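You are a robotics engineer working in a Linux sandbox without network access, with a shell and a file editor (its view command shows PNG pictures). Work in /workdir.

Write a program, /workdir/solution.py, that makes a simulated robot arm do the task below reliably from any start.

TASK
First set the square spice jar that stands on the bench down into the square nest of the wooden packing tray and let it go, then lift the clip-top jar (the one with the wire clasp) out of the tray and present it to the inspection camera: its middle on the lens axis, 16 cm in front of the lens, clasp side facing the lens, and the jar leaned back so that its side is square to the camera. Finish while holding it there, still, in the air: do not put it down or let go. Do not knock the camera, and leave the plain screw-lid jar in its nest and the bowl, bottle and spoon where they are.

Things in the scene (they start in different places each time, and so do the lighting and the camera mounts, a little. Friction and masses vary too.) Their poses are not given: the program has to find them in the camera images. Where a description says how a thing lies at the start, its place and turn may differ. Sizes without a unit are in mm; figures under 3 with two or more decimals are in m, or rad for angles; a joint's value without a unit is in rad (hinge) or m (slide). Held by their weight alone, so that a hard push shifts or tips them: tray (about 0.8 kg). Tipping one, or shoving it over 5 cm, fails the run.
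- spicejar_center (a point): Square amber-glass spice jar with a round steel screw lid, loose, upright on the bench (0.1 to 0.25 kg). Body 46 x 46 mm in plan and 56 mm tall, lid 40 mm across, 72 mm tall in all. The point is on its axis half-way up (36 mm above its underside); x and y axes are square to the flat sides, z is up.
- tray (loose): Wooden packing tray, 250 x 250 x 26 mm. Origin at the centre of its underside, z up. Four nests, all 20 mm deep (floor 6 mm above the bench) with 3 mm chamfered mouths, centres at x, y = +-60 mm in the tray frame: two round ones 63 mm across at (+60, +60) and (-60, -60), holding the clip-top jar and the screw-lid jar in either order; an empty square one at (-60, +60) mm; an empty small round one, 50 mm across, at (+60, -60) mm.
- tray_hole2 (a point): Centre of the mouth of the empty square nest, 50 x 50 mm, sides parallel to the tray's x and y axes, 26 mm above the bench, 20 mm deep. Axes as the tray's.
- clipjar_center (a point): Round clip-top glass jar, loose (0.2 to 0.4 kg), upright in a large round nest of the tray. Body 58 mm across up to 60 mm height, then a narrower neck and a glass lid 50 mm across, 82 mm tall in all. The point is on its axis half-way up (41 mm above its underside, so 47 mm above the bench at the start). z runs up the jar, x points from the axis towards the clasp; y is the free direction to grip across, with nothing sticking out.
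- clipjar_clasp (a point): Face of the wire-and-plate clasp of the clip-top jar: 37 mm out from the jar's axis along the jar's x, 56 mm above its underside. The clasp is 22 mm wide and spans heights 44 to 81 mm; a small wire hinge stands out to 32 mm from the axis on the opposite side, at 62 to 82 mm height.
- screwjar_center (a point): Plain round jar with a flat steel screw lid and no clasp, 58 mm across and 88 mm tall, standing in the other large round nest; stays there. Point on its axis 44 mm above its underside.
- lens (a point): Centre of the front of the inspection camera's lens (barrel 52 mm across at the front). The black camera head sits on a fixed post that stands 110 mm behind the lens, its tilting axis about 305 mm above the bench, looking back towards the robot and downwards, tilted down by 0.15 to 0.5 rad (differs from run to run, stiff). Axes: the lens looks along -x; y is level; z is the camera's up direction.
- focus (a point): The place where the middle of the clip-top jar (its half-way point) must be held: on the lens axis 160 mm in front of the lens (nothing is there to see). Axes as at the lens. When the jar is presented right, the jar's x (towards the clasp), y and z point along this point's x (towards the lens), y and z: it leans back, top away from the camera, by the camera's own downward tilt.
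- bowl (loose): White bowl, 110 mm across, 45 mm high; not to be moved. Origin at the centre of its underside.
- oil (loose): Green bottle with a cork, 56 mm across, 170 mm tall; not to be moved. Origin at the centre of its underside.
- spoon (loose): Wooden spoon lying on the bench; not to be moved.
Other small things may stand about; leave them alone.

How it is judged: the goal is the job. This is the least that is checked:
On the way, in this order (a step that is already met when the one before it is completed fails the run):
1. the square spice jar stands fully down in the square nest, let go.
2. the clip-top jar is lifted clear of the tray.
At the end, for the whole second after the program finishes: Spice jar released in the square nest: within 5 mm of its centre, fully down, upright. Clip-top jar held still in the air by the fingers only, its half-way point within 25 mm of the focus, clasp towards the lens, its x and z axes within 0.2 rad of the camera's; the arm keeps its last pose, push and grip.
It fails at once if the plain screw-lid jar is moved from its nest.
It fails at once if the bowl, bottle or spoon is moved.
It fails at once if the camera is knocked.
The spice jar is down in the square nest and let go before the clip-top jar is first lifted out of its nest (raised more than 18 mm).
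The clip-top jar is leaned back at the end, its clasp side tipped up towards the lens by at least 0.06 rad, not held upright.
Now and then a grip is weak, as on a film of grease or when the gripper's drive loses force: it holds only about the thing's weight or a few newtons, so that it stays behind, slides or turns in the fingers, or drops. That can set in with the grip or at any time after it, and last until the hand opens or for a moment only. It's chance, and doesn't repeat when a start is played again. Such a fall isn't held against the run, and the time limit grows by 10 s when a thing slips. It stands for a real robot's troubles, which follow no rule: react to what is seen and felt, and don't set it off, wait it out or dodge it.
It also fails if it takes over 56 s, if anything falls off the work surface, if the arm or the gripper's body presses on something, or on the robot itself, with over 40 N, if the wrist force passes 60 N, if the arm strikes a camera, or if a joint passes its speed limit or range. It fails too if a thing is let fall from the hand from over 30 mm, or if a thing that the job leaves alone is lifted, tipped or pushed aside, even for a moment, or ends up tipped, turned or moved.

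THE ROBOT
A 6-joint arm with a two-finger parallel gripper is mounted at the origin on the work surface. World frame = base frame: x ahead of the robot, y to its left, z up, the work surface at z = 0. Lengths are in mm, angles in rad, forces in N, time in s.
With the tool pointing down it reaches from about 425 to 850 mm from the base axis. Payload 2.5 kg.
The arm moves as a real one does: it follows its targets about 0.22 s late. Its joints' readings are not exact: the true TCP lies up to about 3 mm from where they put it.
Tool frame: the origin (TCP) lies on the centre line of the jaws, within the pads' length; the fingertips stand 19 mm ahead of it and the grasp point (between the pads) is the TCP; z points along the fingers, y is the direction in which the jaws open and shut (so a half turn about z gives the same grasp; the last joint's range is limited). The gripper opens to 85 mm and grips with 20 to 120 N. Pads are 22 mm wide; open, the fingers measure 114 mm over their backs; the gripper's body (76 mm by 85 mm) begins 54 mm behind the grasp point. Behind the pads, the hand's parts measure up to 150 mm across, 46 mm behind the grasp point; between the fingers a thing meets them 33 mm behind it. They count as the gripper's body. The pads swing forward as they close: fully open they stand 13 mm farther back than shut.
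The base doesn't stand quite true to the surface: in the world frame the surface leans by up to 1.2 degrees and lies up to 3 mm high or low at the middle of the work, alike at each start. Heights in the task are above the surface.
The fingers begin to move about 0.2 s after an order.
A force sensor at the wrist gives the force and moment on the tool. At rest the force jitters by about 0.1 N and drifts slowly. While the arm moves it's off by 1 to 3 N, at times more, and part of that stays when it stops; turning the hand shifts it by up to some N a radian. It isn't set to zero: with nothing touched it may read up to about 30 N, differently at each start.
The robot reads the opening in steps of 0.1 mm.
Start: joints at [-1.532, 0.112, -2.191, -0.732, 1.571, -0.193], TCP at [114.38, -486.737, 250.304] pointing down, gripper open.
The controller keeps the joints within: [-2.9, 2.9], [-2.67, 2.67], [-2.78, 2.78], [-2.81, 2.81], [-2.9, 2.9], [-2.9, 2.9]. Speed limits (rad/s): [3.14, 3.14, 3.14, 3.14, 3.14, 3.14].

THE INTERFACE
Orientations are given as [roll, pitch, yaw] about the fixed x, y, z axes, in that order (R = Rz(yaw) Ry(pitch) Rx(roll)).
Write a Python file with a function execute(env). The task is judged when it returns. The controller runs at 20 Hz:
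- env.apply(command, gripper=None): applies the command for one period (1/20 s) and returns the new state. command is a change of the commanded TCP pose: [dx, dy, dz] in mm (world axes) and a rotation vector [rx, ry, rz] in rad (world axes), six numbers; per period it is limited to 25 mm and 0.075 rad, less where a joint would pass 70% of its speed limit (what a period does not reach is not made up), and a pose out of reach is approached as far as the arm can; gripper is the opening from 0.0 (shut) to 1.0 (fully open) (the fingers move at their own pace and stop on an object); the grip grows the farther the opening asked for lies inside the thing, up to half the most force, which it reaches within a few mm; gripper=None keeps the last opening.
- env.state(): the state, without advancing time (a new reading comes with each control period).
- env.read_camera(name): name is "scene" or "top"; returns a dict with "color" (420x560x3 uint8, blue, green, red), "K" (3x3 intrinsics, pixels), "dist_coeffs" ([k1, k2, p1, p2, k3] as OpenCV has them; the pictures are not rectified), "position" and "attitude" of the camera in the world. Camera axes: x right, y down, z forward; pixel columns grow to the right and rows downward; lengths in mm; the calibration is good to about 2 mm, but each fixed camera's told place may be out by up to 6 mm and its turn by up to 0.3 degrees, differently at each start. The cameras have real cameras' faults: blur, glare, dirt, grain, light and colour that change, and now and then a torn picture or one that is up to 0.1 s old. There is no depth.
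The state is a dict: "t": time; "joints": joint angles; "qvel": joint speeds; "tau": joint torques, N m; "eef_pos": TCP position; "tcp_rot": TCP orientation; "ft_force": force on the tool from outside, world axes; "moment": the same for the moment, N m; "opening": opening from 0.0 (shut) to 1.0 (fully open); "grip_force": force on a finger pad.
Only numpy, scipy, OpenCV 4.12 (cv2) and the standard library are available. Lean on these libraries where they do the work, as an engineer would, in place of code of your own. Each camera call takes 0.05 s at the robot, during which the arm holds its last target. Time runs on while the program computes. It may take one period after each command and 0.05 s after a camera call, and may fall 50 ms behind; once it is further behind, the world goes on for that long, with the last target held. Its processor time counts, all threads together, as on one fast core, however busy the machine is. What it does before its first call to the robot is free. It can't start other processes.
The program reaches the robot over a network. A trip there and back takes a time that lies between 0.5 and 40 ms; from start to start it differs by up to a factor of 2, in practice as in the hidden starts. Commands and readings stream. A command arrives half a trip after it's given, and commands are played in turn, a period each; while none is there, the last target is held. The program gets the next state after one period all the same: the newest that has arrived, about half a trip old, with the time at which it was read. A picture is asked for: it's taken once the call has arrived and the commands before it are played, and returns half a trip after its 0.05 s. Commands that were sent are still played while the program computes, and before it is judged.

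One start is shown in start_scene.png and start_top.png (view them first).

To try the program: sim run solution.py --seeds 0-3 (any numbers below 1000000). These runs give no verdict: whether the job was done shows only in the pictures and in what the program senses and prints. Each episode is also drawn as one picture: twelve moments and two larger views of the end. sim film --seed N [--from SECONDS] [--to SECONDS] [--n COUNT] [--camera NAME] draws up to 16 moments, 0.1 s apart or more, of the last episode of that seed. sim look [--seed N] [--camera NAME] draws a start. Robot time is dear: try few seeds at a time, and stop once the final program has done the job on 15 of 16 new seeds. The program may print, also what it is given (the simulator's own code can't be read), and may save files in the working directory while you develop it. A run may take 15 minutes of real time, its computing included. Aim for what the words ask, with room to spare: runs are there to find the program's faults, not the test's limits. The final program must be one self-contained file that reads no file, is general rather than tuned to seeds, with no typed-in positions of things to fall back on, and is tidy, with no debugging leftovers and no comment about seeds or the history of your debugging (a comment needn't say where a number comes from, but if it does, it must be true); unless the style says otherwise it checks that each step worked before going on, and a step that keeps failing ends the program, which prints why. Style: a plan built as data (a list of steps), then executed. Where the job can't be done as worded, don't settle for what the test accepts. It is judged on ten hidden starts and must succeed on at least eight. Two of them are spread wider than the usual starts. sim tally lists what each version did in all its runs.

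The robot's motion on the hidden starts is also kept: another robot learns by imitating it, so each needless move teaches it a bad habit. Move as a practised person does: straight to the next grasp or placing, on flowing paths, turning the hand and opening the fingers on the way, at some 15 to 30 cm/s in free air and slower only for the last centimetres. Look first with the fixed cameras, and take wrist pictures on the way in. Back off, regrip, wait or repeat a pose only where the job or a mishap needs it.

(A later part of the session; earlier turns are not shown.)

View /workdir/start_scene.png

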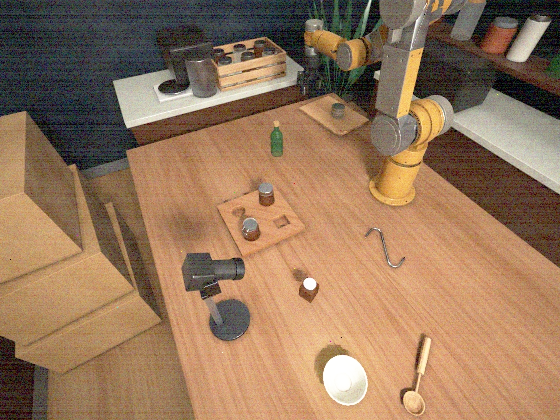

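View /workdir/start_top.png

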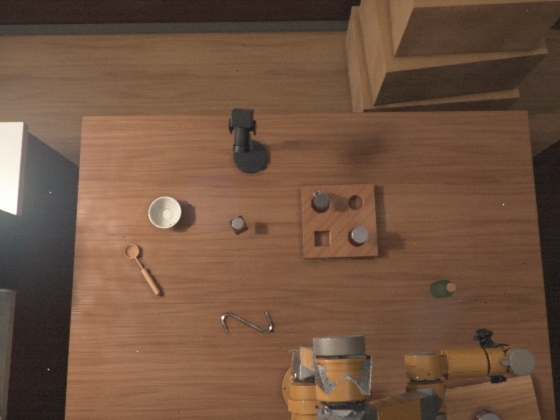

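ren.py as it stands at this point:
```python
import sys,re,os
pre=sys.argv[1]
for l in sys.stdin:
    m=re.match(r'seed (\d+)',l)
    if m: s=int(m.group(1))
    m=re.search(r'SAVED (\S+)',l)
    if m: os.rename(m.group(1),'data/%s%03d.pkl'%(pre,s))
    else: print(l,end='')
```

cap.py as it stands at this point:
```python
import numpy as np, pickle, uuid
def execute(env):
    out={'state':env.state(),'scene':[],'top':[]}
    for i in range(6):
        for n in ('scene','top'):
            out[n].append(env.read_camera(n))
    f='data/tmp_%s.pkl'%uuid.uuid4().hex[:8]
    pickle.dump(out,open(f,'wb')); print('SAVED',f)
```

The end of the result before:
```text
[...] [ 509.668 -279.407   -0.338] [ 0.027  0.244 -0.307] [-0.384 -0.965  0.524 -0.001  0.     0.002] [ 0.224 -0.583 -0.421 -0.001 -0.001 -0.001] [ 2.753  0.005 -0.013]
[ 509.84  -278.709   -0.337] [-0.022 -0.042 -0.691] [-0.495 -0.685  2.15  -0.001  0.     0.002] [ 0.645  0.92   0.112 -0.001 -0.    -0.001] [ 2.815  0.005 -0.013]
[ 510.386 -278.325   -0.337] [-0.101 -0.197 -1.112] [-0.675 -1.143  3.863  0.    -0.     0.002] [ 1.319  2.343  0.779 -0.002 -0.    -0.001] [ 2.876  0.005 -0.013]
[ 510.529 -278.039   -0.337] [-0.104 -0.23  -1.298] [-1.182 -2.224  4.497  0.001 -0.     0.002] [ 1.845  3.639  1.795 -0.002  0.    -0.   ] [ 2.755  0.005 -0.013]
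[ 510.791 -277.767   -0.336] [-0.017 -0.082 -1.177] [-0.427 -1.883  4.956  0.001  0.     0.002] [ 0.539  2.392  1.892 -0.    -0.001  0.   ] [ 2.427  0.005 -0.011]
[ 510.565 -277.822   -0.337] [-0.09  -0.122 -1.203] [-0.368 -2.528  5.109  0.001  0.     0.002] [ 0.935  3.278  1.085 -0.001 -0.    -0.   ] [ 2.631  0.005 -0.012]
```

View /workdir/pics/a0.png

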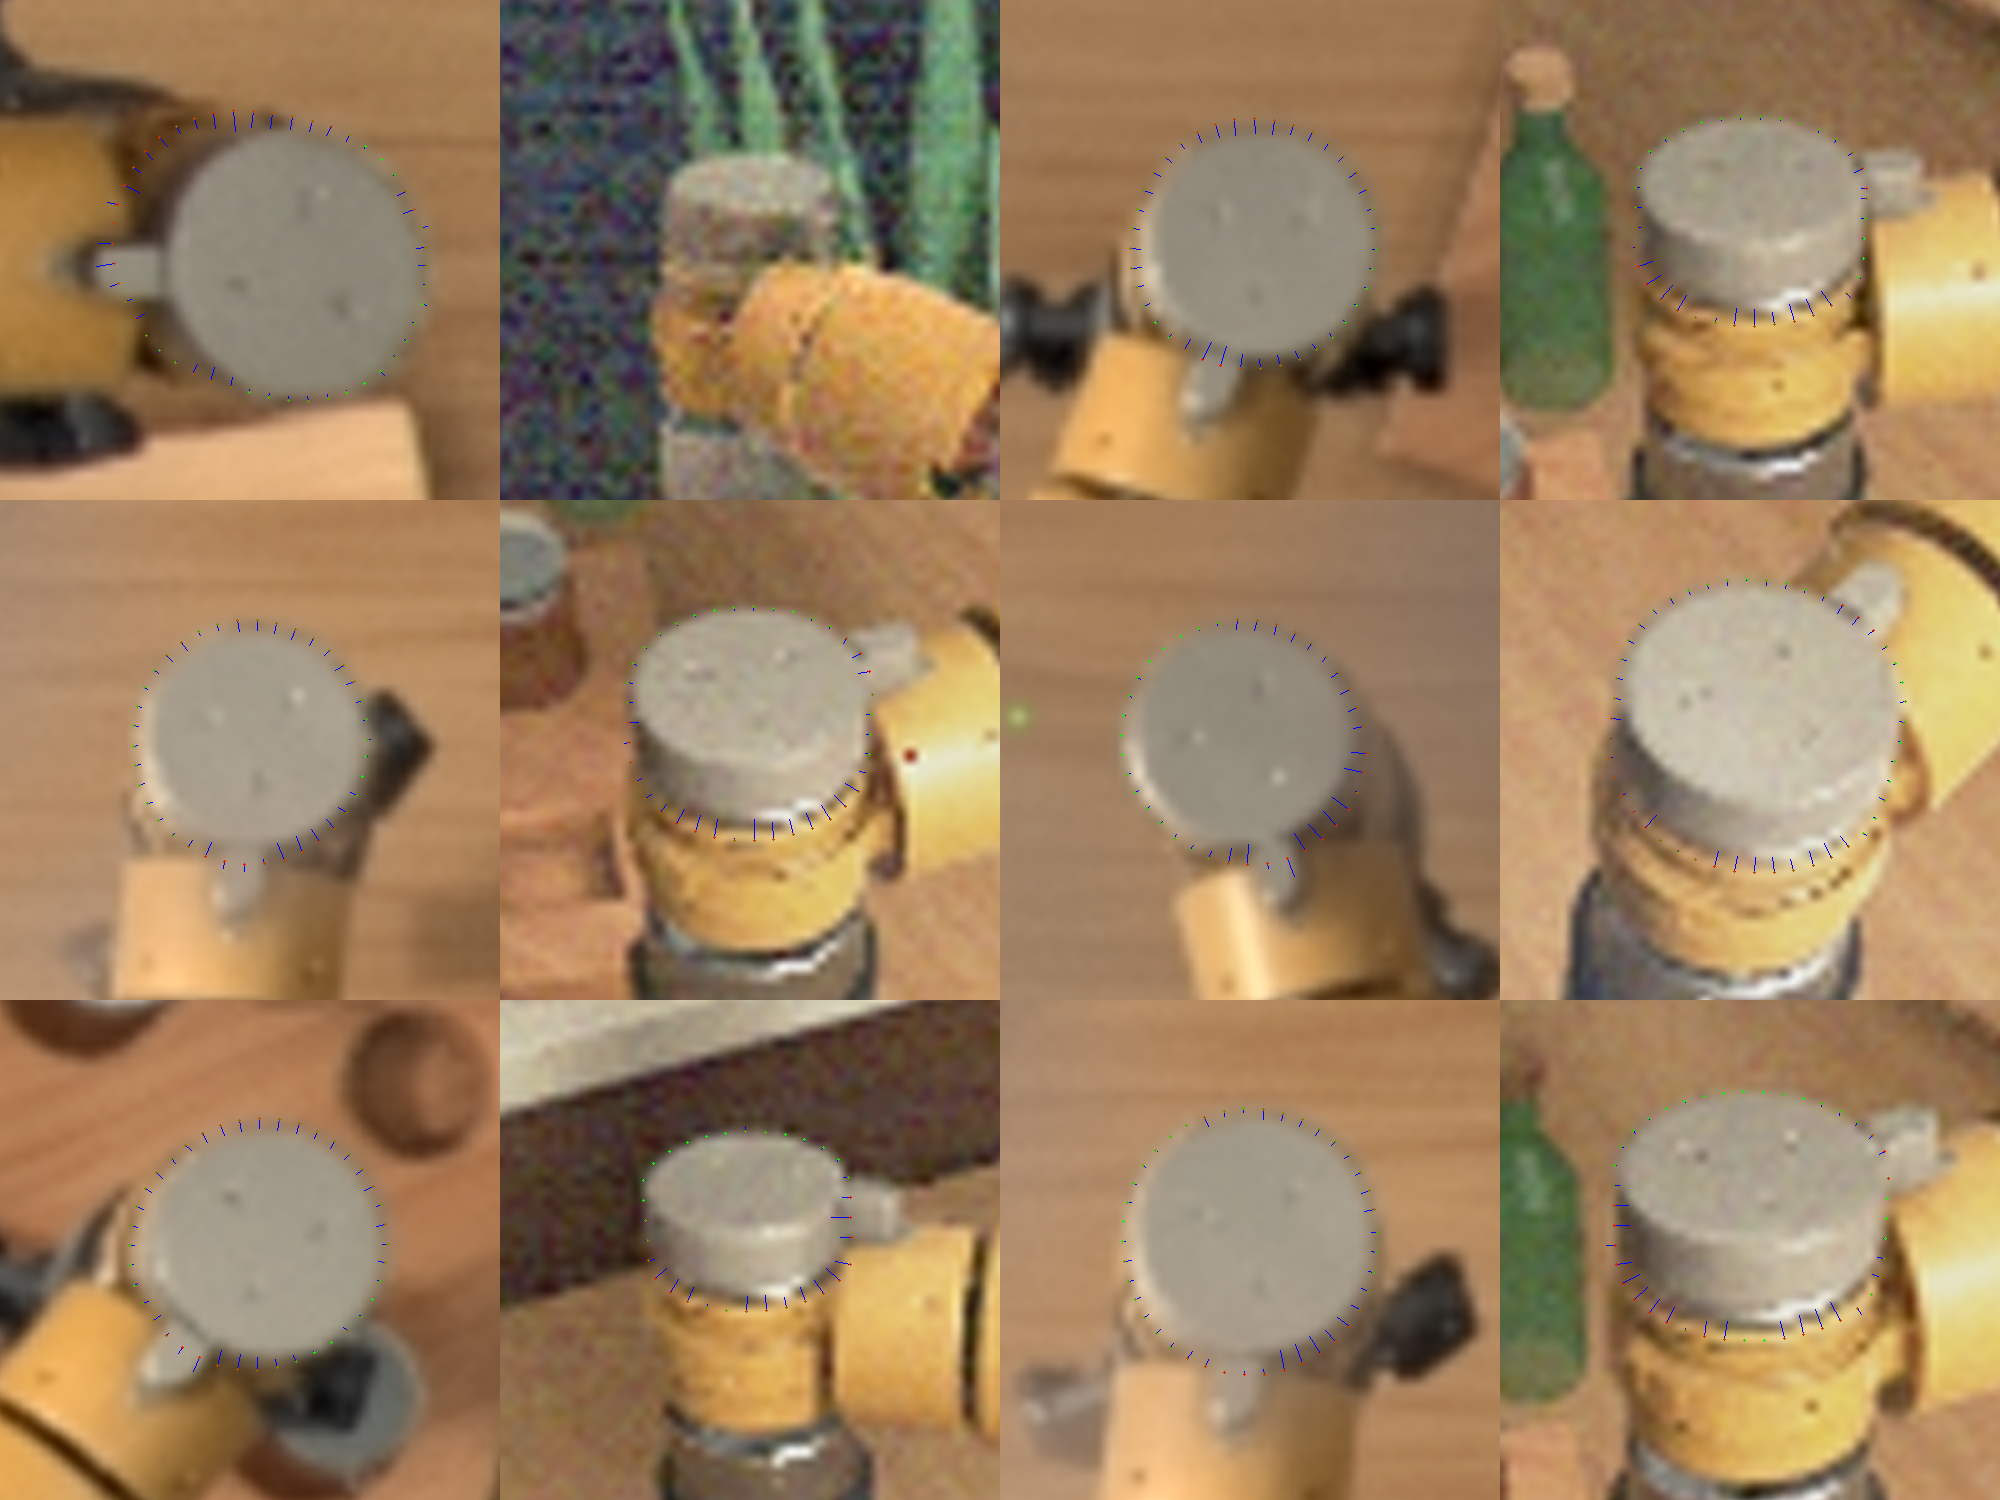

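```bash
cd /workdir; sed -i 's/"wr": [0-9.]*/"wr": 31/;s/"wz0": [0-9.]*/"wz0": 243/' D.json; cat > mot.py <<'E'


# ---------------------------------------------------------------- the arm
from scipy.interpolate import BSpline

PERIOD = 0.05
FULL_OPENING = 85.0
DOWN = turn(x=np.pi)
UP = np.array([0.0, 0.0, 1.0])
START = np.array([114.38, -486.737, 250.304]), turn(z=-1.339) @ DOWN
CRUISE, CREEP, ACCELERATION, TURN_RATE = 270.0, 12.0, 600.0, 1.2
NEAREST = 440.0


class Slip(Failure):
    """The jar has moved in the fingers or left them."""


def bearing(point):
    return np.arctan2(point[1], point[0])


def wrist_angle(position, rotation):
    """About what the last joint reads with the hand in this pose."""
    return wrap(bearing(position) - 0.22 - bearing(rotation[:, 0]))


Path = namedtuple("Path", "positions rotations")


def make_path(start, end, rise, drop, height, inward):
    """A smooth path that leaves upwards, swings round the base at a height and arrives downwards."""
    (p0, r0), (p1, r1) = start, end
    corners = [p0] + ([p0 + 0.5 * rise * UP, np.r_[p0[:2], max(p0[2] + 1.5 * rise, height[0])]] if rise else [])
    for u in (0.25, 0.5, 0.75):
        point = p0 + u * (p1 - p0)
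        radii = np.hypot(*p0[:2]), np.hypot(*p1[:2])
        radius = max(np.hypot(*point[:2]) - inward * np.sin(np.pi * u) ** 0.5, min(NEAREST, *radii))
        corners.append(np.r_[radius * point[:2] / np.hypot(*point[:2]), np.interp(u, (0, 0.5, 1), height)])
    corners += ([np.r_[p1[:2], max(p1[2] + 1.3 * drop, height[2])], p1 + 0.7 * drop * UP] if drop else []) + [p1]
    knots = np.r_[0, 0, np.linspace(0, 1, len(corners) - 1), 1, 1]
    positions = BSpline(knots, np.array(corners), 2)(np.linspace(0, 1, 160))
    for _ in range(12):
        positions[1:-1] = (positions[:-2] + positions[1:-1] + positions[2:]) / 3
    along = np.r_[0, np.cumsum(np.linalg.norm(np.diff(positions, axis=0), axis=1))]
    u = np.clip((along - rise) / max(along[-1] - rise - drop, 1.0), 0, 1)
    u = (u * u * (3 - 2 * u))[:, None]
    yaw = bearing(p1) - bearing(p0) - wrist_angle(p1, r1) + wrist_angle(p0, r0)
    lean = Rotation.from_matrix(turn(z=-yaw) @ r1 @ r0.T).as_rotvec()
    return Path(positions, Rotation.from_rotvec(u * yaw * UP) * Rotation.from_rotvec(u * lean) * Rotation.from_matrix(r0))


class Arm:
    """Sends poses to the robot and keeps its newest readings."""

    def __init__(self, env):
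        self.env = env
        self.state = env.state()
        self.position, self.rotation = START
        self.width = None

    @property
    def pose(self):
        return Rotation.from_euler("xyz", self.state["tcp_rot"]).as_matrix(), np.array(self.state["eef_pos"])

    @property
    def opening(self):
        return FULL_OPENING * self.state["opening"]

    @property
    def wrench(self):
        return np.r_[self.state["ft_force"], self.state["moment"]]

    def step(self, position=None, rotation=None, opening=None):
        position = self.position if position is None else position
        rotation = self.rotation if rotation is None else rotation
        command = np.r_[position - self.position, Rotation.from_matrix(rotation @ self.rotation.T).as_rotvec()]
        self.state = self.env.apply(command, None if opening is None else opening / FULL_OPENING)
        self.position, self.rotation = position, rotation
        if self.width and self.opening < self.width - 12:
            self.width = None
            raise Slip("the jar has left the fingers")

    def follow(self, path, opening=None, end_speed=0.0):
        lengths = np.linalg.norm(np.diff(path.positions, axis=0), axis=1) + 1e-6
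        along = np.r_[0, np.cumsum(lengths)]
        headings = np.diff(path.positions, axis=0) / lengths[:, None]
        bend = np.r_[0, np.linalg.norm(np.diff(headings, axis=0), axis=1) / lengths[1:], 0]
        twist = np.r_[(path.rotations[1:] * path.rotations[:-1].inv()).magnitude() / lengths, 0]
        speed = np.min([np.full(len(along), CRUISE), np.sqrt(1.5 * ACCELERATION / (bend + 1e-9)), TURN_RATE / (twist + 1e-9),
                        30 + 3.5 * (along[-1] - along)], axis=0)
        speed[0], speed[-1] = 0.0, end_speed
        gain = 2 * ACCELERATION * along
        squared = np.minimum.accumulate(speed ** 2 - gain) + gain
        squared = np.minimum.accumulate((squared + gain)[::-1])[::-1] - gain
        speed = np.sqrt(np.maximum(squared, 0))
        times = np.r_[0, np.cumsum(2 * lengths / (speed[1:] + speed[:-1] + 1e-6))]
        ticks = np.linspace(0, times[-1], int(np.ceil(times[-1] / PERIOD)) + 1)[1:]
        positions = np.transpose([np.interp(ticks, times, axis) for axis in path.positions.T])
        for position, rotation in zip(positions, Slerp(times, path.rotations)(ticks).as_matrix()):
            self.step(position, rotation, opening)

    def settle(self, within=1.5):
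        for _ in range(20):
            if np.linalg.norm(self.pose[1] - self.position) < within:
                return
            self.step()
        raise Failure("the arm stays %.0f mm from where it was sent" % np.linalg.norm(self.pose[1] - self.position))

    def look(self, count, names=("top", "scene")):
        frames = [[self.env.read_camera(name) for name in names] for _ in range(count)]
        self.state = self.env.state()
        return [Picture(name, series) for name, series in zip(names, zip(*frames))]

from scipy.spatial.transform import Slerp

# ---------------------------------------------------------------- the job

GRIP_HEIGHT = {"spice": 48.0, "clip": 55.0}
WIDTH = {"spice": 46.0, "clip": 58.0}
APPROACH_OPENING = {"spice": 72.0, "clip": 85.0}
FOCUS = np.array([-249.0, 0.0, 3.5])
MARGIN = 20.0


class Job:
    def __init__(self, env):
        self.arm = Arm(env)

    def obstacles(self, without):
        """Upright cylinders (x, y, radius, bottom, top) round the things."""
        scene = self.scene
        rows = [(*self.bottle, 34, 0, 174), (*self.bowl, 60, 0, 48)]
        sizes = {"spice": (33, 0, 72), "clip": (37, 0, 82), "screw": (30, 0, 88), "stand": (48, 255, 320)}
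        for name, (radius, bottom, top) in sizes.items():
            if name != without:
                x, y, z = scene.pose(name)[1]
                rows.append((x, y, radius, z + bottom, z + top))
        rotation, origin = scene.pose("head")
        for ahead, radius in ((-10, 42), (40, 28), (70, 30)):
            x, y, z = origin - ahead * rotation[:, 0]
            rows.append((x, y, radius, z - 32, z + 36))
        return np.array(rows)

    def crowding(self, positions, rotations, opening, jar, held):
        """By how much the hand comes nearer than MARGIN to anything, for each pose."""
        side = opening / 2 + 7
        balls = [(0, 0, -75, 46), (0, 0, -130, 43), (0, 0, -190, 42), (0, 0, -240, 38)]
        balls += [(0, s * y, z, r) for s in (-1, 1) for y, z, r in ((side, 6, 12), (side + 6, -18, 16), (side + 6, -46, 22))]
        balls = np.array(balls + ([(0, 0, 28, 34)] if held else []), float)
        centres = (positions[:, None] + balls[:, :3] @ rotations.transpose(0, 2, 1))[:, :, None]
        things = self.obstacles(jar)
        across = np.linalg.norm(centres[..., :2] - things[:, :2], axis=-1) - things[:, 2]
        above = np.maximum(centres[..., 2] - things[:, 4], things[:, 3] - centres[..., 2])
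        gaps = np.hypot(np.maximum(across, 0), np.maximum(above, 0)) - balls[:, 3:]
        return np.maximum(MARGIN - gaps.min((1, 2)), 0)

    def travel(self, position, rotation, jar, rise=0.0, drop=0.0, opening=None, end_speed=0.0):
        """Move to a world pose on the shortest of a few paths that keeps clear of things."""
        arm = self.arm
        start, end = (arm.position, arm.rotation), (position - self.scene.values["arm"], rotation)
        z0, z1 = arm.position[2] + 1.5 * rise, end[0][2] + 1.3 * drop
        best = None
        for lift, inward in sorted(itertools.product((0, 25, 55, 100), (0, 50, 110, 190)), key=lambda o: o[0] + 0.5 * o[1]):
            path = make_path(start, end, rise, drop, (z0 + 0.6 * lift, (z0 + z1) / 2 + lift, z1 + 0.6 * lift), inward)
            crowding = self.crowding(path.positions[::4], path.rotations[::4].as_matrix(), opening or arm.opening, jar, arm.width is not None)
            cost = lift + 0.5 * inward + 20 * (crowding.max() + crowding.mean())
            if best is None or cost < best[0]:
                best = cost, path, (lift, inward, crowding.max())
            if crowding.max() == 0:
                break
        print("travel", best[2], round(arm.state["t"], 2))
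        arm.follow(best[1], opening, end_speed)

    def look(self):
        top, side = self.arm.look(5)
        self.scene = scene = survey(top, side, None)
        see_hand(scene, [top], *self.arm.pose)
        self.bottle, self.bowl = (found[0][0] for found in find_bystanders(scene, top, side))
        print(scene.values, scene.clasp)

    def upright(self, yaw):
        bench = self.scene.values["bench"]
        return turn(bench[2], -bench[1]) @ turn(z=yaw) @ DOWN

    def grasp_spice(self):
        scene, arm = self.scene, self.arm
        rotation, origin = scene.pose("spice")
        position = origin + GRIP_HEIGHT["spice"] * rotation[:, 2]
        tray, base = scene.pose("tray")
        nest = base + tray @ (SQUARE_NEST + (6 + GRIP_HEIGHT["spice"]) * UP)
        options = []
        for i, j in itertools.product(range(4), repeat=2):
            pick, place = self.upright(scene.values["spice"][2] + i * np.pi / 2), self.upright(scene.values["tray"][2] + j * np.pi / 2)
            angles = np.array([wrist_angle(*pose) for pose in ((arm.position, arm.rotation), (position, pick), (nest, place),
                                                               (scene.pose("clip")[1], self.upright(scene.clasp)))])
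            column = position + np.arange(0, 70, 10)[:, None] * UP
            cost = np.abs(np.diff(angles)) @ (0.3, 0.7, 1.0) + 0.15 * self.crowding(column, np.array([pick] * 7), 72, "spice", False).max()
            if np.abs(angles[1:3]).max() < 2.6:
                options.append((cost, pick, j))
        _, pick, self.quarter = min(options, key=lambda o: o[0])
        self.travel(position, pick, "spice", drop=50, opening=APPROACH_OPENING["spice"])
        self.close("spice")

    def close(self, jar):
        arm, scene = self.arm, self.scene
        arm.settle(4.0)
        arm.step(opening=0.0)
        arm.step(); arm.step(); arm.step()
        pictures = arm.look(2)
        see_hand(scene, pictures, *arm.pose)
        for _ in range(20):
            before = arm.opening
            arm.step()
            if abs(arm.opening - before) < 0.25:
                break
        print("closed", arm.opening, arm.state["grip_force"], round(arm.state["t"], 2))
        if abs(arm.opening - WIDTH[jar]) > 4:
            raise Failure("the fingers closed to %.0f mm, not on the jar" % arm.opening)
        arm.width = arm.opening
        rotation, origin = arm.pose
        self.offset = (scene.pose(jar)[1] - origin - scene.values["arm"]) @ rotation
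        print("offset", self.offset, scene.values)
        self.offset[1] = 0

    def seat_spice(self):
        scene, arm = self.scene, self.arm
        tray, base = scene.pose("tray")
        rotation = self.upright(scene.values["tray"][2] + self.quarter * np.pi / 2)
        seated = base + tray @ (SQUARE_NEST + 6 * UP) - rotation @ self.offset
        self.travel(seated + 25 * tray[:, 2], rotation, "spice", rise=32, drop=16, end_speed=CREEP)
        seated = seated - scene.values["arm"]
        readings = []
        while arm.position[2] > seated[2] - 8:
            arm.step(arm.position - CREEP * PERIOD * tray[:, 2])
            readings.append(arm.wrench)
            load = readings[-1] - np.median(readings[-10:-2] or readings, axis=0)
            if load[2] > 3:
                break
        here = arm.pose[1]
        arm.step(np.r_[arm.position[:2], here[2] + 0.3])
        print("contact", here - seated, load, round(arm.state["t"], 2))
        if here[2] - seated[2] > 4:
            raise Failure("blocked")
        if PROBE:
            p0 = arm.position + 6 * UP
            for i in range(8): arm.step(p0)
            res = []
            for ax in (tray[:, 0], -tray[:, 0], tray[:, 1], -tray[:, 1]):
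                for i in range(5): arm.step(p0)
                f0 = arm.wrench[:3]
                for i in range(22):
                    arm.step(arm.position + 0.25 * ax)
                    if (f0 - arm.wrench[:3]) @ ax > 1.2: break
                res.append((arm.pose[1] - p0) @ ax)
            for i in range(5): arm.step(p0)
            for i in range(10): arm.step(p0 - 0.58 * (i + 1) * UP)
            print("walls", np.round(res, 2), "centre", (res[0] - res[1]) / 2, (res[2] - res[3]) / 2)

    def release(self):
        arm = self.arm
        arm.width = None
        for _ in range(20):
            arm.step(opening=FULL_OPENING)
            if arm.opening > 50:
                return
        raise Failure("the fingers do not open")

    def grasp_clip(self):
        rotation, origin = self.scene.pose("clip")
        self.travel(origin + GRIP_HEIGHT["clip"] * rotation[:, 2], self.upright(self.scene.clasp), "clip", rise=40, drop=42, opening=FULL_OPENING)
        self.close("clip")

    def present(self):
        arm = self.arm
        head, pivot = self.scene.pose("head")
        rotation = head @ DOWN
        self.travel(pivot + head @ FOCUS - rotation @ (self.offset - 41 * UP), rotation, "clip", rise=35)
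        arm.settle(1.0)
        arm.look(3)
        print("end", arm.opening, arm.state["grip_force"], arm.state["joints"])

PROBE = True
def execute(env):
    job = Job(env)
    for step in (job.look, job.grasp_spice, job.seat_spice, job.release, job.grasp_clip, job.present):
        step()
E
cat > wrap.py <<'E'

_execute = execute
def execute(env):
    import pickle, uuid, traceback
    np.set_printoptions(precision=3, suppress=True, linewidth=250)
    log = []
    class E:
        def state(s): return env.state()
        def apply(s, c, g=None, gripper=None):
            st = env.apply(c, g if gripper is None else gripper); log.append(('a', np.array(c), g, st)); return st
        def read_camera(s, n):
            f = env.read_camera(n); log.append(('c', n, f, env.state())); return f
    try: _execute(E())
    except Exception: print(traceback.format_exc())
    f = 'data/tmp_%s.pkl' % uuid.uuid4().hex[:8]
    pickle.dump(log, open(f, 'wb')); print('SAVED', f)
E
cat vis.py mot.py wrap.py > d1.py; sim run d1.py --seeds 1-2 | python3 ren.py r
```

```text
seed 1: ran (9.41 s, 0.66 s of it while the program computed)
  peaks (forces smoothed over 0.04 s; joint_speed as a share of its limit): {'wrist_N': 6.41, 'joint_speed': 0.25}
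  printed:
    {'top': array([-0.133, -3.533,  5.045, -0.004, -0.001, -0.001]), 'scene': array([-3.022, -0.434,  3.362, -0.001,  0.002, -0.001]), 'bench': array([ 0.763,  0.006, -0.015]), 'arm': array([ 0.499,  0.649, -0.362]), 'tray': array([ 625.762, -103.921,    0.318]), 'clip': array([ 587.507, -179.596,   -0.147]), 'screw': array([663.824, -27.976,   0.058]), 'spice': array([488.254, 125.934,   0.137]), 'stand': array([833.803,  21.364,   0.184,   0.276])} 0.10840734641019534
    travel (0, 0, np.float64(0.0)) 0.53
    closed 44.78922716627634 67.03819513320923 5.61
    offset [-0.366 -1.328 46.144] {'top': array([ 0.503, -2.634,  7.111, -0.003, -0.001, -0.001]), 'scene': array([-3.544,  0.192,  4.773, -0.001,  0.002, -0.001]), 'bench': array([ 1.962,  0.007, -0.014]), 'arm': array([ 0.485,  0.394, -1.685]), 'tray': array([ 625.97 , -102.523,    0.319]), 'clip': array([ 587.736, -178.211,   -0.144]), 'screw': array([664.009, -26.559,   0.062]), 'spice': array([488.402, 127.308,   0.137]), 'stand': array([833.955,  22.782,   0.182,   0.272])}
    travel (0, 0, np.float64(0.0)) 5.61
    contact [ 0.488  0.166 19.914] [-0.882  0.803  3.514  0.041  0.031  0.006] 8.11
    Traceback (most recent call last):
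      File "/workdir/d1.py", line 719, in execute
        try: _execute(E())
             ~~~~~~~~^^^^^
      File "/workdir/d1.py", line 706, in execute
        step()
        ~~~~^^
      File "/workdir/d1.py", line 663, in seat_spice
        raise Failure("blocked")
    program.Failure: blocked
    
seed 2: ran (22.47 s, 0.78 s of it while the program computed)
  peaks (forces smoothed over 0.04 s; joint_speed as a share of its limit): {'wrist_N': 11.06, 'joint_speed': 0.29}
  printed:
    {'top': array([-0.969, -1.559,  0.782, -0.001,  0.002,  0.002]), 'scene': array([ 2.718, -0.903,  2.638, -0.003, -0.001,  0.   ]), 'bench': array([ 1.657,  0.006, -0.013]), 'arm': array([-0.282,  0.399, -0.136]), 'tray': array([ 614.467, -163.481,   -0.284]), 'clip': array([ 540.133, -204.001,   -0.616]), 'screw': array([ 688.857, -122.412,   -0.12 ]), 'spice': array([508.481, 335.642,   0.44 ]), 'stand': array([864.086,  24.634,  -0.149,   0.305])} -1.0665926535898005
    travel (0, 0, np.float64(0.0)) 0.54
    closed 44.66978922716628 67.27909326553345 6.33
    offset [-1.529  0.588 48.221] {'top': array([-0.758, -1.282,  0.027, -0.001,  0.002,  0.002]), 'scene': array([ 1.836, -1.982,  2.524, -0.002, -0.002,  0.001]), 'bench': array([ 2.039,  0.006, -0.013]), 'arm': array([-0.174,  0.524, -0.241]), 'tray': array([ 614.101, -163.472,   -0.283]), 'clip': array([ 539.828, -204.001,   -0.621]), 'screw': array([ 688.432, -122.395,   -0.131]), 'spice': array([508.023, 335.153,   0.441]), 'stand': array([863.421,  24.632,  -0.149,   0.307])}
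    travel (0, 0, np.float64(0.0)) 6.33
    contact [ 0.124 -0.013  0.746] [-5.172  2.39   8.287  0.343  1.161 -0.11 ] 11.23
    walls [ 0.73 -0.61  2.74  1.3 ] centre 0.6703557417192341 0.7226624278822849
    travel (0, 0, np.float64(0.0)) 15.73
    closed 55.77751756440281 68.11213374137878 18.39
    offset [-0.836  0.765 54.719] {'top': array([-1.424, -0.529, -0.188, -0.002,  0.002,  0.002]), 'scene': array([ 2.73 , -1.32 ,  2.94 , -0.003, -0.001,  0.   ]), 'bench': array([ 2.783,  0.006, -0.014]), 'arm': array([-0.207,  0.292, -0.749]), 'tray': array([ 614.19 , -163.705,   -0.284]), 'clip': array([ 539.91 , -204.222,   -0.624]), 'screw': array([ 688.523, -122.667,   -0.133]), 'spice': array([508.178, 334.851,   0.44 ]), 'stand': array([863.637,  24.266,  -0.15 ,   0.306])}
    travel (0, 0, np.float64(0.0)) 18.39
    end 55.77751756440281 67.20975995063782 [-0.036  0.477 -2.039 -1.256  1.524  0.106]
seed 1 drawn, picture: /workdir/pics/film_20_1.png
seed 2 drawn, picture: /workdir/pics/film_20_2.png
2 run
```

View /workdir/pics/film_20_2.png

```bash
cd /workdir; cat > lg.py <<'E'
import pickle,sys,numpy as np
np.set_printoptions(precision=2,suppress=True,linewidth=200)
log=pickle.load(open(sys.argv[1],'rb')); a,b=float(sys.argv[2]),float(sys.argv[3]); k=int(sys.argv[4]) if len(sys.argv)>4 else 1
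for e in log[::k]:
    s=e[3]
    if a<=s['t']<=b: print(e[0],round(s['t'],2),s['eef_pos'].round(1),(e[1][:3]*20).round() if e[0]=='a' else '',s['tcp_rot'],s['ft_force'],s['moment'],round(s['opening']*85,1),round(s['grip_force'],1))
E
python3 lg.py data/r001.pkl 0 4.5 4; python3 lg.py data/r001.pkl 4.5 9;  python3 lg.py data/r002.pkl 9 11.8 2
```

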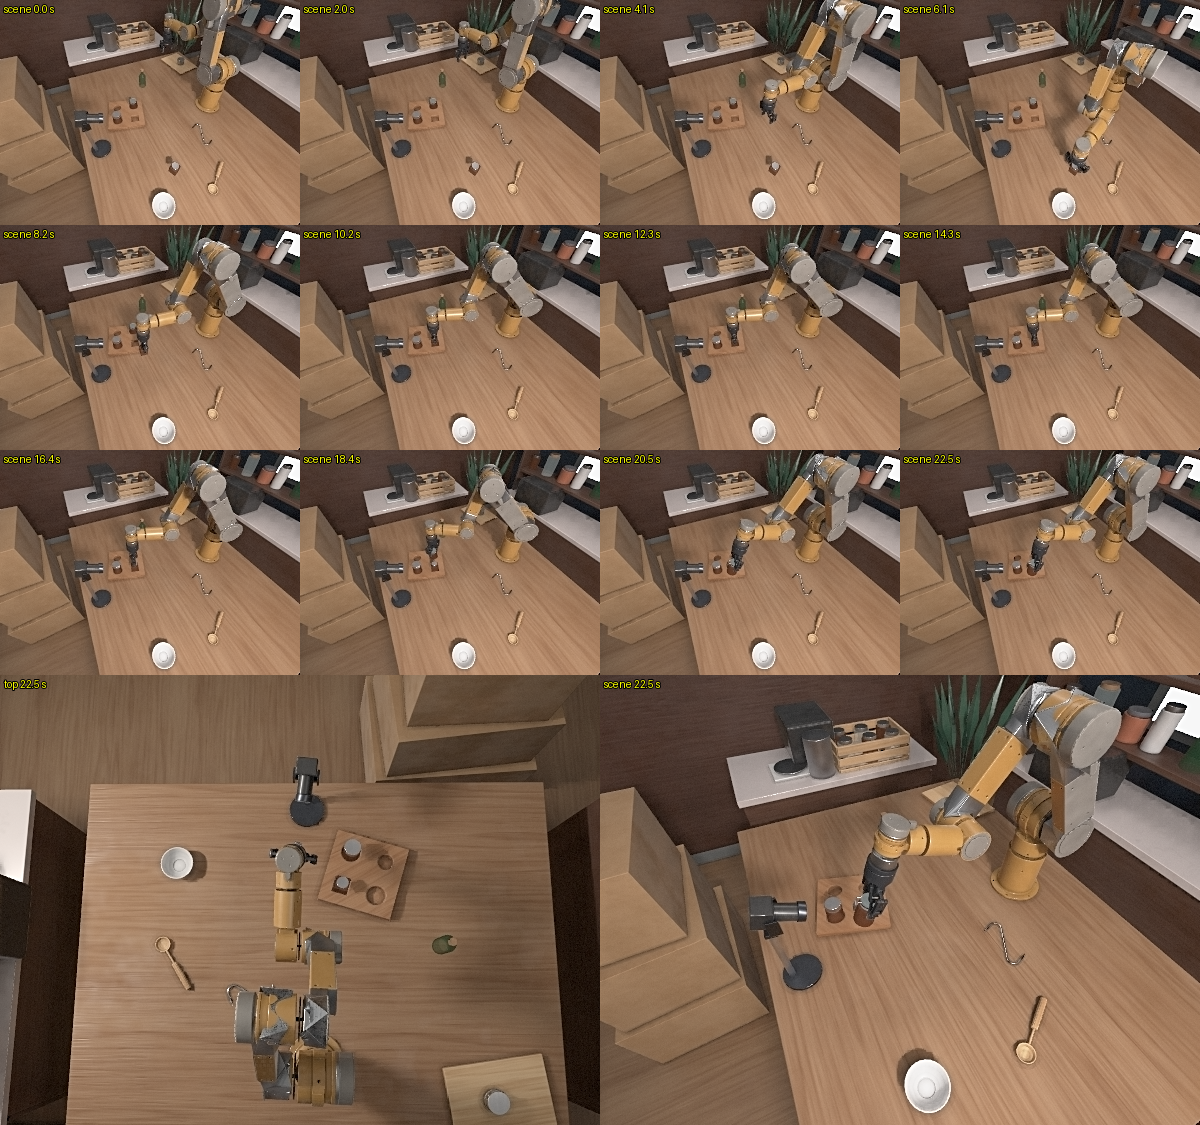

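```text
c 0.05 [ 114.3 -485.4  246.8]  [-3.14  0.01 -1.34] [  1.55 -10.2   -4.51] [ 0.03 -0.01  0.04] 85.0 0.0
c 0.27 [ 114.3 -485.4  246.8]  [-3.14  0.01 -1.34] [  1.49 -10.16  -4.61] [ 0.02 -0.02  0.03] 85.0 0.0
c 0.48 [ 114.3 -485.4  246.8]  [-3.14  0.01 -1.34] [  1.57 -10.23  -4.64] [ 0.02 -0.02  0.04] 85.0 0.0
a 1.24 [ 114.5 -485.4  246.9] [ 39.  37. -11.] [-3.14  0.01 -1.34] [  1.21 -10.34  -4.94] [0.01 0.02 0.04] 85.0 0.0
a 1.44 [ 121.1 -480.1  247.2] [134. 129. -39.] [-3.14  0.   -1.34] [  2.22 -10.18  -5.11] [0.02 0.02 0.05] 72.0 0.0
a 1.64 [ 141.5 -461.2  242.4] [188. 182. -53.] [ 3.14  0.   -1.33] [ 0.13 -8.79 -4.99] [0.   0.01 0.04] 72.0 0.0
a 1.84 [ 174.8 -429.8  233.3] [188. 183. -52.] [ 3.14  0.   -1.28] [ 1.73 -9.58 -2.54] [ 0.03 -0.01  0.04] 72.0 0.0
a 2.04 [ 211.8 -394.2  223.3] [187. 185. -49.] [ 3.14 -0.   -1.21] [ 0.79 -9.71 -4.23] [ 0.03 -0.    0.  ] 72.0 0.0
a 2.24 [ 249.3 -357.8  214.3] [186. 187. -46.] [ 3.14 -0.   -1.1 ] [ 3.58 -8.85 -5.11] [ 0.03  0.   -0.  ] 72.0 0.0
a 2.44 [ 286.5 -320.8  205.2] [175. 197. -45.] [ 3.14 -0.   -0.98] [  1.03 -10.72  -4.46] [ 0.03  0.01 -0.03] 72.0 0.0
a 2.64 [ 322.3 -282.3  196.2] [150. 217. -45.] [ 3.14 -0.01 -0.83] [ 2.7  -9.77 -3.87] [ 0.02  0.01 -0.05] 72.0 0.0
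a 2.84 [ 354.5 -240.6  187.2] [122. 234. -45.] [ 3.14 -0.01 -0.68] [  2.57 -10.5   -4.43] [ 0.01  0.02 -0.07] 72.0 0.0
a 3.04 [ 381.5 -195.2  178.1] [ 92. 247. -45.] [ 3.13 -0.01 -0.53] [  1.59 -10.98  -5.18] [ 0.01  0.02 -0.08] 72.0 0.0
a 3.24 [ 402.9 -147.   169.1] [ 79. 251. -46.] [ 3.13 -0.01 -0.37] [ 1.93 -8.9  -6.33] [ 0.02  0.06 -0.11] 72.0 0.0
a 3.44 [420. -97. 160.] [ 79. 251. -48.] [ 3.13 -0.01 -0.23] [  2.42 -10.55  -2.37] [-0.01  0.03 -0.13] 72.0 0.0
a 3.64 [435.3 -46.6 150. ] [ 78. 251. -52.] [ 3.13 -0.01 -0.1 ] [  2.87 -10.    -6.55] [ 0.    0.07 -0.14] 72.0 0.0
a 3.84 [451.    3.5 140. ] [ 77. 250. -57.] [ 3.13 -0.01  0.  ] [ 1.52 -8.91 -5.04] [-0.01  0.06 -0.15] 72.0 0.0
a 4.04 [466.5  53.4 128.9] [ 60. 195. -69.] [ 3.13 -0.01  0.08] [ 1.83 -8.53 -4.64] [-0.    0.06 -0.14] 72.0 0.0
a 4.24 [479.6  97.4 115.8] [ 16.  52. -82.] [ 3.13 -0.01  0.12] [ 2.02 -9.18 -4.89] [ 0.03  0.05 -0.15] 72.0 0.0
a 4.44 [486.6 120.7  99.9] [   0.    0. -130.] [ 3.13 -0.01  0.14] [ 1.9  -9.32 -3.56] [ 0.03  0.05 -0.16] 72.0 0.0
a 4.54 [487.6 124.4  88.2] [  0.   0. -92.] [ 3.13 -0.01  0.14] [ 2.57 -9.16 -3.77] [ 0.01  0.05 -0.15] 72.0 0.0
a 4.59 [487.7 125.3  82. ] [  0.   0. -77.] [ 3.13 -0.01  0.14] [ 1.77 -9.85 -4.09] [ 0.    0.06 -0.14] 72.0 0.0
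a 4.64 [487.7 125.9  76.1] [  0.   0. -65.] [ 3.13 -0.01  0.14] [ 2.75 -9.64 -4.44] [-0.01  0.06 -0.14] 72.0 0.0
a 4.69 [487.8 126.2  70.8] [  0.   0. -54.] [ 3.13 -0.    0.14] [  2.52 -10.2   -5.37] [-0.01  0.06 -0.15] 72.0 0.0
a 4.74 [487.8 126.5  66.1] [  0.   0. -46.] [ 3.13 -0.    0.14] [ 2.53 -9.31 -4.66] [-0.    0.06 -0.13] 72.0 0.0
a 4.79 [487.8 126.6  62. ] [  0.   0. -34.] [ 3.13 -0.    0.14] [ 1.59 -9.55 -4.49] [-0.01  0.06 -0.15] 72.0 0.0
a 4.84 [487.8 126.6  58.5] [  0.   0. -19.] [ 3.13 -0.    0.14] [ 2.15 -9.24 -4.54] [-0.01  0.05 -0.15] 72.0 0.0
a 4.89 [487.8 126.5  55.6] [  0.   0. -19.] [ 3.13 -0.    0.14] [ 1.89 -9.6  -4.87] [-0.01  0.06 -0.15] 72.0 0.0
a 4.94 [487.7 126.5  53.2] [0. 0. 0.] [ 3.13 -0.    0.14] [ 1.96 -9.59 -4.61] [-0.02  0.05 -0.15] 72.0 0.0
a 4.99 [487.6 126.5  51.3] [0. 0. 0.] [ 3.13 -0.    0.14] [ 1.54 -9.81 -4.37] [-0.02  0.05 -0.14] 72.0 0.0
a 5.04 [487.6 126.5  50. ] [0. 0. 0.] [ 3.13 -0.    0.14] [ 1.54 -9.18 -4.44] [-0.02  0.07 -0.15] 72.0 0.0
a 5.09 [487.6 126.5  49.1] [0. 0. 0.] [ 3.13 -0.    0.14] [ 1.56 -9.26 -4.38] [-0.01  0.06 -0.15] 72.0 0.0
a 5.14 [487.6 126.5  48.6] [0. 0. 0.] [ 3.13 -0.    0.14] [ 2.09 -9.36 -4.12] [-0.01  0.06 -0.15] 72.0 0.0
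a 5.19 [487.6 126.5  48.3] [0. 0. 0.] [ 3.13 -0.01  0.14] [ 1.8  -9.28 -3.95] [-0.02  0.04 -0.16] 72.0 0.0
a 5.24 [487.6 126.5  48.1] [0. 0. 0.] [ 3.13 -0.01  0.14] [ 1.74 -8.9  -4.37] [-0.    0.06 -0.15] 72.0 0.0
c 5.3 [487.6 126.4  47.9]  [ 3.13 -0.01  0.14] [ 1.85 -9.27 -4.26] [-0.01  0.05 -0.13] 65.1 0.0
c 5.35 [487.6 126.4  47.7]  [ 3.13 -0.01  0.14] [ 1.77 -9.29 -4.32] [-0.02  0.06 -0.14] 57.9 0.0
c 5.41 [487.6 126.4  47.6]  [ 3.13 -0.    0.14] [ 1.74 -9.4  -4.29] [-0.02  0.05 -0.15] 49.2 0.0
c 5.46 [488.1 126.5  48.2]  [ 3.13 -0.01  0.14] [  2.31 -10.09  -5.68] [-0.1   0.03 -0.15] 44.8 66.3
a 5.61 [488.1 126.3  47.9] [0. 0. 0.] [ 3.13 -0.01  0.14] [ 1.3  -8.64 -0.65] [ 0.05  0.19 -0.17] 44.8 67.0
a 5.66 [488.1 126.3  47.9] [ 0.  0. 20.] [ 3.13 -0.01  0.14] [ 1.   -8.58 -0.43] [ 0.06  0.23 -0.16] 44.8 67.0
a 5.71 [488.1 126.2  47.9] [ 0.  0. 39.] [ 3.13 -0.01  0.14] [ 1.16 -8.62 -0.75] [ 0.06  0.22 -0.16] 44.8 67.0
a 5.76 [488.1 126.2  47.9] [ 0.  0. 73.] [ 3.13 -0.01  0.14] [ 1.23 -8.46 -0.75] [ 0.08  0.2  -0.16] 44.8 67.0
a 5.81 [487.9 126.   47.9] [  0.   0. 103.] [ 3.13 -0.01  0.14] [ 2.23 -9.4  -4.64] [-0.02 -0.04 -0.16] 44.8 66.9
a 5.86 [486.8 125.8  48.2] [  0.  -0. 132.] [ 3.13 -0.    0.14] [ 1.68 -9.94 -7.39] [-0.04  0.08 -0.15] 44.8 66.6
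a 5.91 [486.1 125.8  50.2] [  0.  -0. 159.] [3.13 0.   0.14] [ 0.92 -8.66 -7.95] [-0.02  0.1  -0.15] 44.8 66.5
a 5.96 [486.3 125.8  54.3] [  2.  -7. 146.] [3.13 0.   0.14] [ 0.94 -9.63 -7.85] [-0.01  0.07 -0.15] 44.8 66.5
a 6.01 [486.7 125.8  59.7] [ 11. -33. 111.] [ 3.13 -0.    0.14] [ 1.66 -9.5  -6.6 ] [-0.01  0.05 -0.14] 44.8 66.5
a 6.06 [487.1 125.8  65.8] [ 22. -68.  83.] [ 3.13 -0.    0.14] [ 2.22 -9.62 -5.85] [ 0.01  0.07 -0.15] 44.8 66.5
a 6.11 [487.6 125.3  72. ] [  36. -111.   62.] [ 3.13 -0.    0.13] [ 1.41 -8.15 -6.42] [ 0.01  0.07 -0.15] 44.8 66.5
a 6.16 [488.3 124.2  78. ] [  49. -151.   36.] [ 3.13 -0.    0.14] [ 2.12 -8.45 -6.55] [ 0.04  0.08 -0.15] 44.8 66.5
a 6.21 [489.2 121.8  83.1] [  60. -182.   16.] [ 3.13 -0.    0.14] [ 1.27 -8.24 -5.46] [ 0.06  0.09 -0.16] 44.8 66.5
a 6.26 [490.5 118.   87.3] [  69. -210.    9.] [ 3.13 -0.01  0.14] [ 1.79 -7.76 -5.13] [ 0.08  0.08 -0.14] 44.8 66.5
a 6.31 [491.8 112.5  90.2] [  78. -238.   10.] [ 3.13 -0.    0.14] [ 1.63 -8.73 -6.21] [ 0.05  0.1  -0.16] 44.8 66.5
a 6.36 [493.6 105.4  91.9] [  83. -253.   10.] [ 3.13 -0.    0.15] [ 1.14 -7.96 -6.74] [ 0.05  0.1  -0.14] 44.8 66.5
a 6.41 [496.2  96.9  93.4] [  83. -254.   10.] [ 3.13 -0.    0.16] [ 2.01 -7.78 -5.41] [ 0.06  0.1  -0.14] 44.8 66.5
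a 6.46 [499.4  87.2  94.5] [  83. -254.   10.] [ 3.13 -0.    0.17] [ 1.76 -9.01 -7.15] [ 0.03  0.09 -0.15] 44.8 66.5
a 6.51 [503.   76.4  95.4] [  83. -254.   10.] [ 3.13 -0.    0.18] [ 1.96 -9.49 -6.53] [ 0.    0.07 -0.15] 44.8 66.5
a 6.56 [506.7  65.   96.1] [  83. -254.   10.] [ 3.13 -0.    0.19] [ 1.31 -8.13 -6.06] [ 0.    0.06 -0.15] 44.8 66.5
a 6.61 [510.6  53.1  96.7] [  83. -254.   10.] [3.13 0.   0.2 ] [ 1.14 -8.99 -7.61] [-0.    0.06 -0.16] 44.8 66.5
a 6.66 [514.6  40.9  97.5] [  82. -250.   10.] [3.13 0.   0.22] [  0.91 -10.26  -6.99] [-0.02  0.08 -0.15] 44.8 66.5
a 6.71 [519.   28.6  98.7] [  74. -227.    9.] [ 3.13 -0.    0.23] [ -0.   -11.52  -4.5 ] [-0.03  0.07 -0.15] 44.8 66.5
a 6.76 [523.3  16.1  99.7] [  65. -199.    8.] [ 3.12 -0.    0.25] [ 2.29 -9.76 -5.37] [-0.03  0.04 -0.16] 44.8 66.5
a 6.81 [527.2   3.9 100.2] [  56. -171.    5.] [ 3.12 -0.    0.26] [ 1.38 -8.95 -7.92] [-0.05  0.05 -0.16] 44.8 66.5
a 6.86 [530.9  -7.7 100.7] [  47. -144.    0.] [ 3.12 -0.    0.28] [ 2.36 -8.55 -6.65] [-0.07  0.06 -0.16] 44.8 66.5
a 6.91 [534.4 -18.6 101.1] [  39. -118.   -8.] [ 3.12 -0.    0.29] [ 0.85 -9.91 -7.05] [-0.08  0.05 -0.16] 44.8 66.5
a 6.96 [537.4 -28.4 101.4] [ 29. -89. -17.] [ 3.12 -0.    0.29] [ 0.48 -9.12 -6.09] [-0.08  0.04 -0.15] 44.8 66.5
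a 7.01 [540.2 -37.1 101.5] [ 18. -55. -30.] [ 3.12 -0.    0.3 ] [  1.05 -10.09  -6.63] [-0.08  0.05 -0.15] 44.8 66.5
a 7.06 [542.5 -44.6 101.4] [  5. -16. -51.] [ 3.12 -0.    0.3 ] [  2.03 -10.36  -6.55] [-0.1   0.03 -0.16] 44.8 66.5
a 7.11 [544.4 -50.6 101. ] [  0.  -1. -72.] [ 3.12 -0.    0.31] [ 1.38 -8.9  -5.7 ] [-0.11  0.06 -0.15] 44.8 66.5
a 7.16 [546.1 -55.1 100. ] [  0.  -0. -62.] [ 3.12 -0.    0.31] [ 1.46 -8.94 -5.88] [-0.1   0.03 -0.16] 44.8 66.4
a 7.21 [546.9 -57.9  97.8] [  0.   0. -52.] [ 3.13 -0.    0.31] [  1.52 -10.09  -6.25] [-0.1   0.03 -0.16] 44.8 66.4
a 7.26 [547.2 -59.6  94.9] [  0.  -0. -44.] [3.13 0.   0.31] [  1.57 -10.08  -6.77] [-0.06  0.08 -0.15] 44.8 66.5
a 7.31 [547.6 -60.8  92.2] [  0.   0. -37.] [3.13 0.   0.32] [ 1.25 -9.9  -6.08] [-0.05  0.07 -0.15] 44.8 66.4
a 7.36 [548.1 -61.5  89.8] [  0.   0. -24.] [3.13 0.   0.32] [ 0.9  -9.81 -5.89] [-0.03  0.06 -0.16] 44.8 66.4
a 7.41 [548.4 -62.   87.5] [  0.  -0. -12.] [3.13 0.   0.32] [ 1.43 -9.91 -6.18] [-0.05  0.07 -0.15] 44.8 66.4
a 7.46 [548.5 -62.3  85.5] [  0.  -0. -12.] [3.13 0.   0.32] [ 1.76 -9.49 -6.05] [-0.06  0.06 -0.15] 44.8 66.4
a 7.51 [548.7 -62.6  83.9] [  0.  -0. -12.] [3.13 0.   0.32] [ 1.47 -9.76 -6.09] [-0.03  0.08 -0.16] 44.8 66.4
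a 7.56 [548.9 -62.8  82.8] [  0.  -0. -12.] [ 3.13 -0.    0.32] [ 1.54 -9.63 -6.48] [-0.04  0.07 -0.15] 44.8 66.4
a 7.61 [549.2 -63.   82. ] [  0.  -0. -12.] [ 3.13 -0.    0.32] [ 1.65 -9.25 -6.67] [-0.03  0.06 -0.17] 44.8 66.4
a 7.66 [549.3 -63.1  81.3] [  0.  -0. -12.] [ 3.13 -0.    0.32] [ 1.54 -9.82 -6.12] [-0.04  0.07 -0.16] 44.8 66.4
a 7.71 [549.4 -63.2  80.6] [  0.  -0. -12.] [ 3.13 -0.    0.32] [ 2.05 -9.36 -6.11] [-0.03  0.07 -0.15] 44.8 66.4
a 7.76 [549.5 -63.3  80. ] [  0.  -0. -12.] [ 3.13 -0.    0.32] [ 2.01 -9.9  -5.61] [-0.05  0.07 -0.15] 44.8 66.4
a 7.81 [549.6 -63.4  79.4] [  0.  -0. -12.] [ 3.13 -0.    0.32] [ 1.8  -9.23 -5.86] [-0.04  0.07 -0.15] 44.8 66.4
a 7.86 [549.6 -63.5  78.7] [  0.  -0. -12.] [ 3.13 -0.    0.32] [ 1.7  -9.44 -6.33] [-0.04  0.07 -0.14] 44.8 66.4
a 7.91 [549.6 -63.5  78.1] [  0.  -0. -12.] [ 3.13 -0.    0.32] [ 1.74 -9.62 -6.18] [-0.03  0.06 -0.16] 44.8 66.4
a 7.96 [549.6 -63.5  77.5] [  0.  -0. -12.] [ 3.13 -0.    0.32] [ 2.11 -9.54 -6.1 ] [-0.04  0.06 -0.17] 44.8 66.4
a 8.01 [549.7 -63.6  76.9] [  0.  -0. -12.] [ 3.13 -0.    0.32] [ 0.94 -9.26 -3.78] [-0.    0.15 -0.14] 44.8 66.6
a 8.06 [550.2 -63.7  76.9] [  0.  -0. -12.] [ 3.12 -0.    0.32] [ 0.89 -8.69 -2.6 ] [ 0.    0.1  -0.15] 44.8 66.7
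a 8.11 [550.7 -63.9  76.9] [ 0.  0. 72.] [ 3.12 -0.01  0.32] [ 0.37 -8.98  0.73] [ 0.07  0.21 -0.14] 44.8 67.0
a 9.08 [573.9 -88.   85. ] [  0.  -0. -12.] [ 3.13 -0.01 -0.28] [ -0.28  -3.83 -17.49] [ 0.26 -0.08  0.04] 44.7 66.8
a 9.18 [574.2 -88.4  83.1] [  0.  -0. -12.] [ 3.13 -0.01 -0.28] [ -0.17  -4.09 -17.52] [ 0.26 -0.09  0.01] 44.7 66.8
a 9.28 [574.4 -88.7  81.7] [  0.  -0. -12.] [ 3.13 -0.01 -0.28] [ -0.15  -4.25 -17.25] [ 0.27 -0.1   0.01] 44.7 66.8
a 9.38 [574.5 -88.9  80.4] [  0.  -0. -12.] [ 3.13 -0.01 -0.28] [ -0.77  -3.81 -16.78] [ 0.26 -0.09  0.03] 44.7 66.8
a 9.48 [574.5 -89.   79.2] [  0.  -0. -12.] [ 3.13 -0.01 -0.28] [ -0.69  -3.82 -17.06] [ 0.25 -0.09  0.01] 44.7 66.8
a 9.58 [574.5 -89.   77.9] [  0.  -0. -12.] [ 3.13 -0.01 -0.28] [ -0.36  -4.03 -17.13] [ 0.26 -0.09  0.01] 44.7 66.8
a 9.68 [574.5 -89.1  76.7] [  0.  -0. -12.] [ 3.13 -0.01 -0.28] [ -0.07  -3.92 -16.96] [ 0.27 -0.1   0.01] 44.7 66.8
a 9.78 [574.5 -89.1  75.5] [  0.  -0. -12.] [ 3.13 -0.01 -0.28] [ -0.65  -3.93 -17.04] [ 0.25 -0.07  0.01] 44.7 66.8
a 9.88 [574.5 -89.2  74.3] [  0.  -0. -12.] [ 3.13 -0.01 -0.28] [ -0.39  -3.77 -17.53] [ 0.27 -0.1   0.02] 44.7 66.8
a 9.98 [574.5 -89.2  73. ] [  0.  -0. -12.] [ 3.13 -0.01 -0.28] [ -0.49  -4.06 -17.07] [ 0.26 -0.09  0.01] 44.7 66.8
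a 10.08 [574.5 -89.2  71.8] [  0.  -0. -12.] [ 3.13 -0.01 -0.28] [ -0.33  -3.88 -17.13] [ 0.26 -0.09  0.01] 44.7 66.8
a 10.18 [574.5 -89.2  70.6] [  0.  -0. -12.] [ 3.13 -0.01 -0.28] [ -0.62  -4.32 -17.27] [ 0.25 -0.09  0.02] 44.7 66.8
a 10.28 [574.5 -89.2  69.4] [  0.  -0. -12.] [ 3.13 -0.01 -0.28] [ -0.31  -3.93 -17.22] [ 0.26 -0.1   0.01] 44.7 66.8
a 10.38 [574.6 -89.2  68.2] [  0.  -0. -12.] [ 3.13 -0.01 -0.28] [ -0.54  -3.65 -16.95] [ 0.27 -0.09  0.  ] 44.7 66.8
a 10.48 [574.6 -89.2  67. ] [  0.  -0. -12.] [ 3.13 -0.01 -0.28] [ -0.66  -3.97 -17.41] [ 0.27 -0.09  0.03] 44.7 66.8
a 10.58 [574.6 -89.3  65.8] [  0.  -0. -12.] [ 3.13 -0.01 -0.28] [ -0.16  -4.2  -17.19] [ 0.27 -0.09  0.02] 44.7 66.8
a 10.68 [574.6 -89.3  64.6] [  0.  -0. -12.] [ 3.13 -0.01 -0.28] [ -0.17  -3.49 -17.24] [ 0.25 -0.08  0.01] 44.7 66.8
a 10.78 [574.6 -89.3  63.4] [  0.  -0. -12.] [ 3.13 -0.01 -0.28] [ -0.31  -3.91 -17.06] [ 0.27 -0.08  0.01] 44.7 66.8
a 10.88 [574.6 -89.3  62.2] [  0.  -0. -12.] [ 3.13 -0.01 -0.28] [ -0.78  -4.28 -17.15] [ 0.27 -0.1   0.01] 44.7 66.8
a 10.98 [574.6 -89.3  61. ] [  0.  -0. -12.] [ 3.13 -0.01 -0.28] [ -0.15  -3.98 -17.12] [ 0.27 -0.08  0.03] 44.7 66.8
a 11.08 [574.6 -89.3  59.8] [  0.  -0. -12.] [ 3.13 -0.01 -0.28] [ -0.3   -4.03 -16.79] [ 0.26 -0.08  0.03] 44.7 66.8
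a 11.18 [574.7 -89.4  58.8] [  0.  -0. -12.] [ 3.13 -0.01 -0.28] [-5.5  -1.72 -8.8 ] [ 0.61  1.07 -0.09] 44.7 67.6
a 11.28 [575.3 -89.5  58.8] [  0.   0. 120.] [ 3.13 -0.01 -0.28] [-6.73 -0.67 -4.7 ] [ 0.65  1.24 -0.16] 44.7 68.1
a 11.38 [574.9 -89.5  59. ] [0. 0. 0.] [ 3.13 -0.01 -0.28] [ -0.38  -4.3  -17.85] [ 0.28 -0.1   0.02] 44.7 66.7
a 11.48 [575.3 -89.6  62.2] [0. 0. 0.] [ 3.13 -0.01 -0.28] [ -1.66  -3.38 -16.44] [ 0.41  0.33 -0.03] 44.7 66.7
a 11.58 [575.2 -89.6  64. ] [0. 0. 0.] [ 3.13 -0.01 -0.28] [ -0.39  -3.89 -17.77] [ 0.28 -0.04  0.02] 44.7 66.7
a 11.68 [575.  -89.6  64.7] [0. 0. 0.] [ 3.13 -0.01 -0.28] [ -0.42  -4.11 -17.47] [ 0.26 -0.08  0.02] 44.7 66.7
a 11.78 [574.8 -89.4  64.9] [0. 0. 0.] [ 3.13 -0.01 -0.28] [ -0.02  -3.9  -17.06] [ 0.28 -0.09  0.03] 44.7 66.7
```

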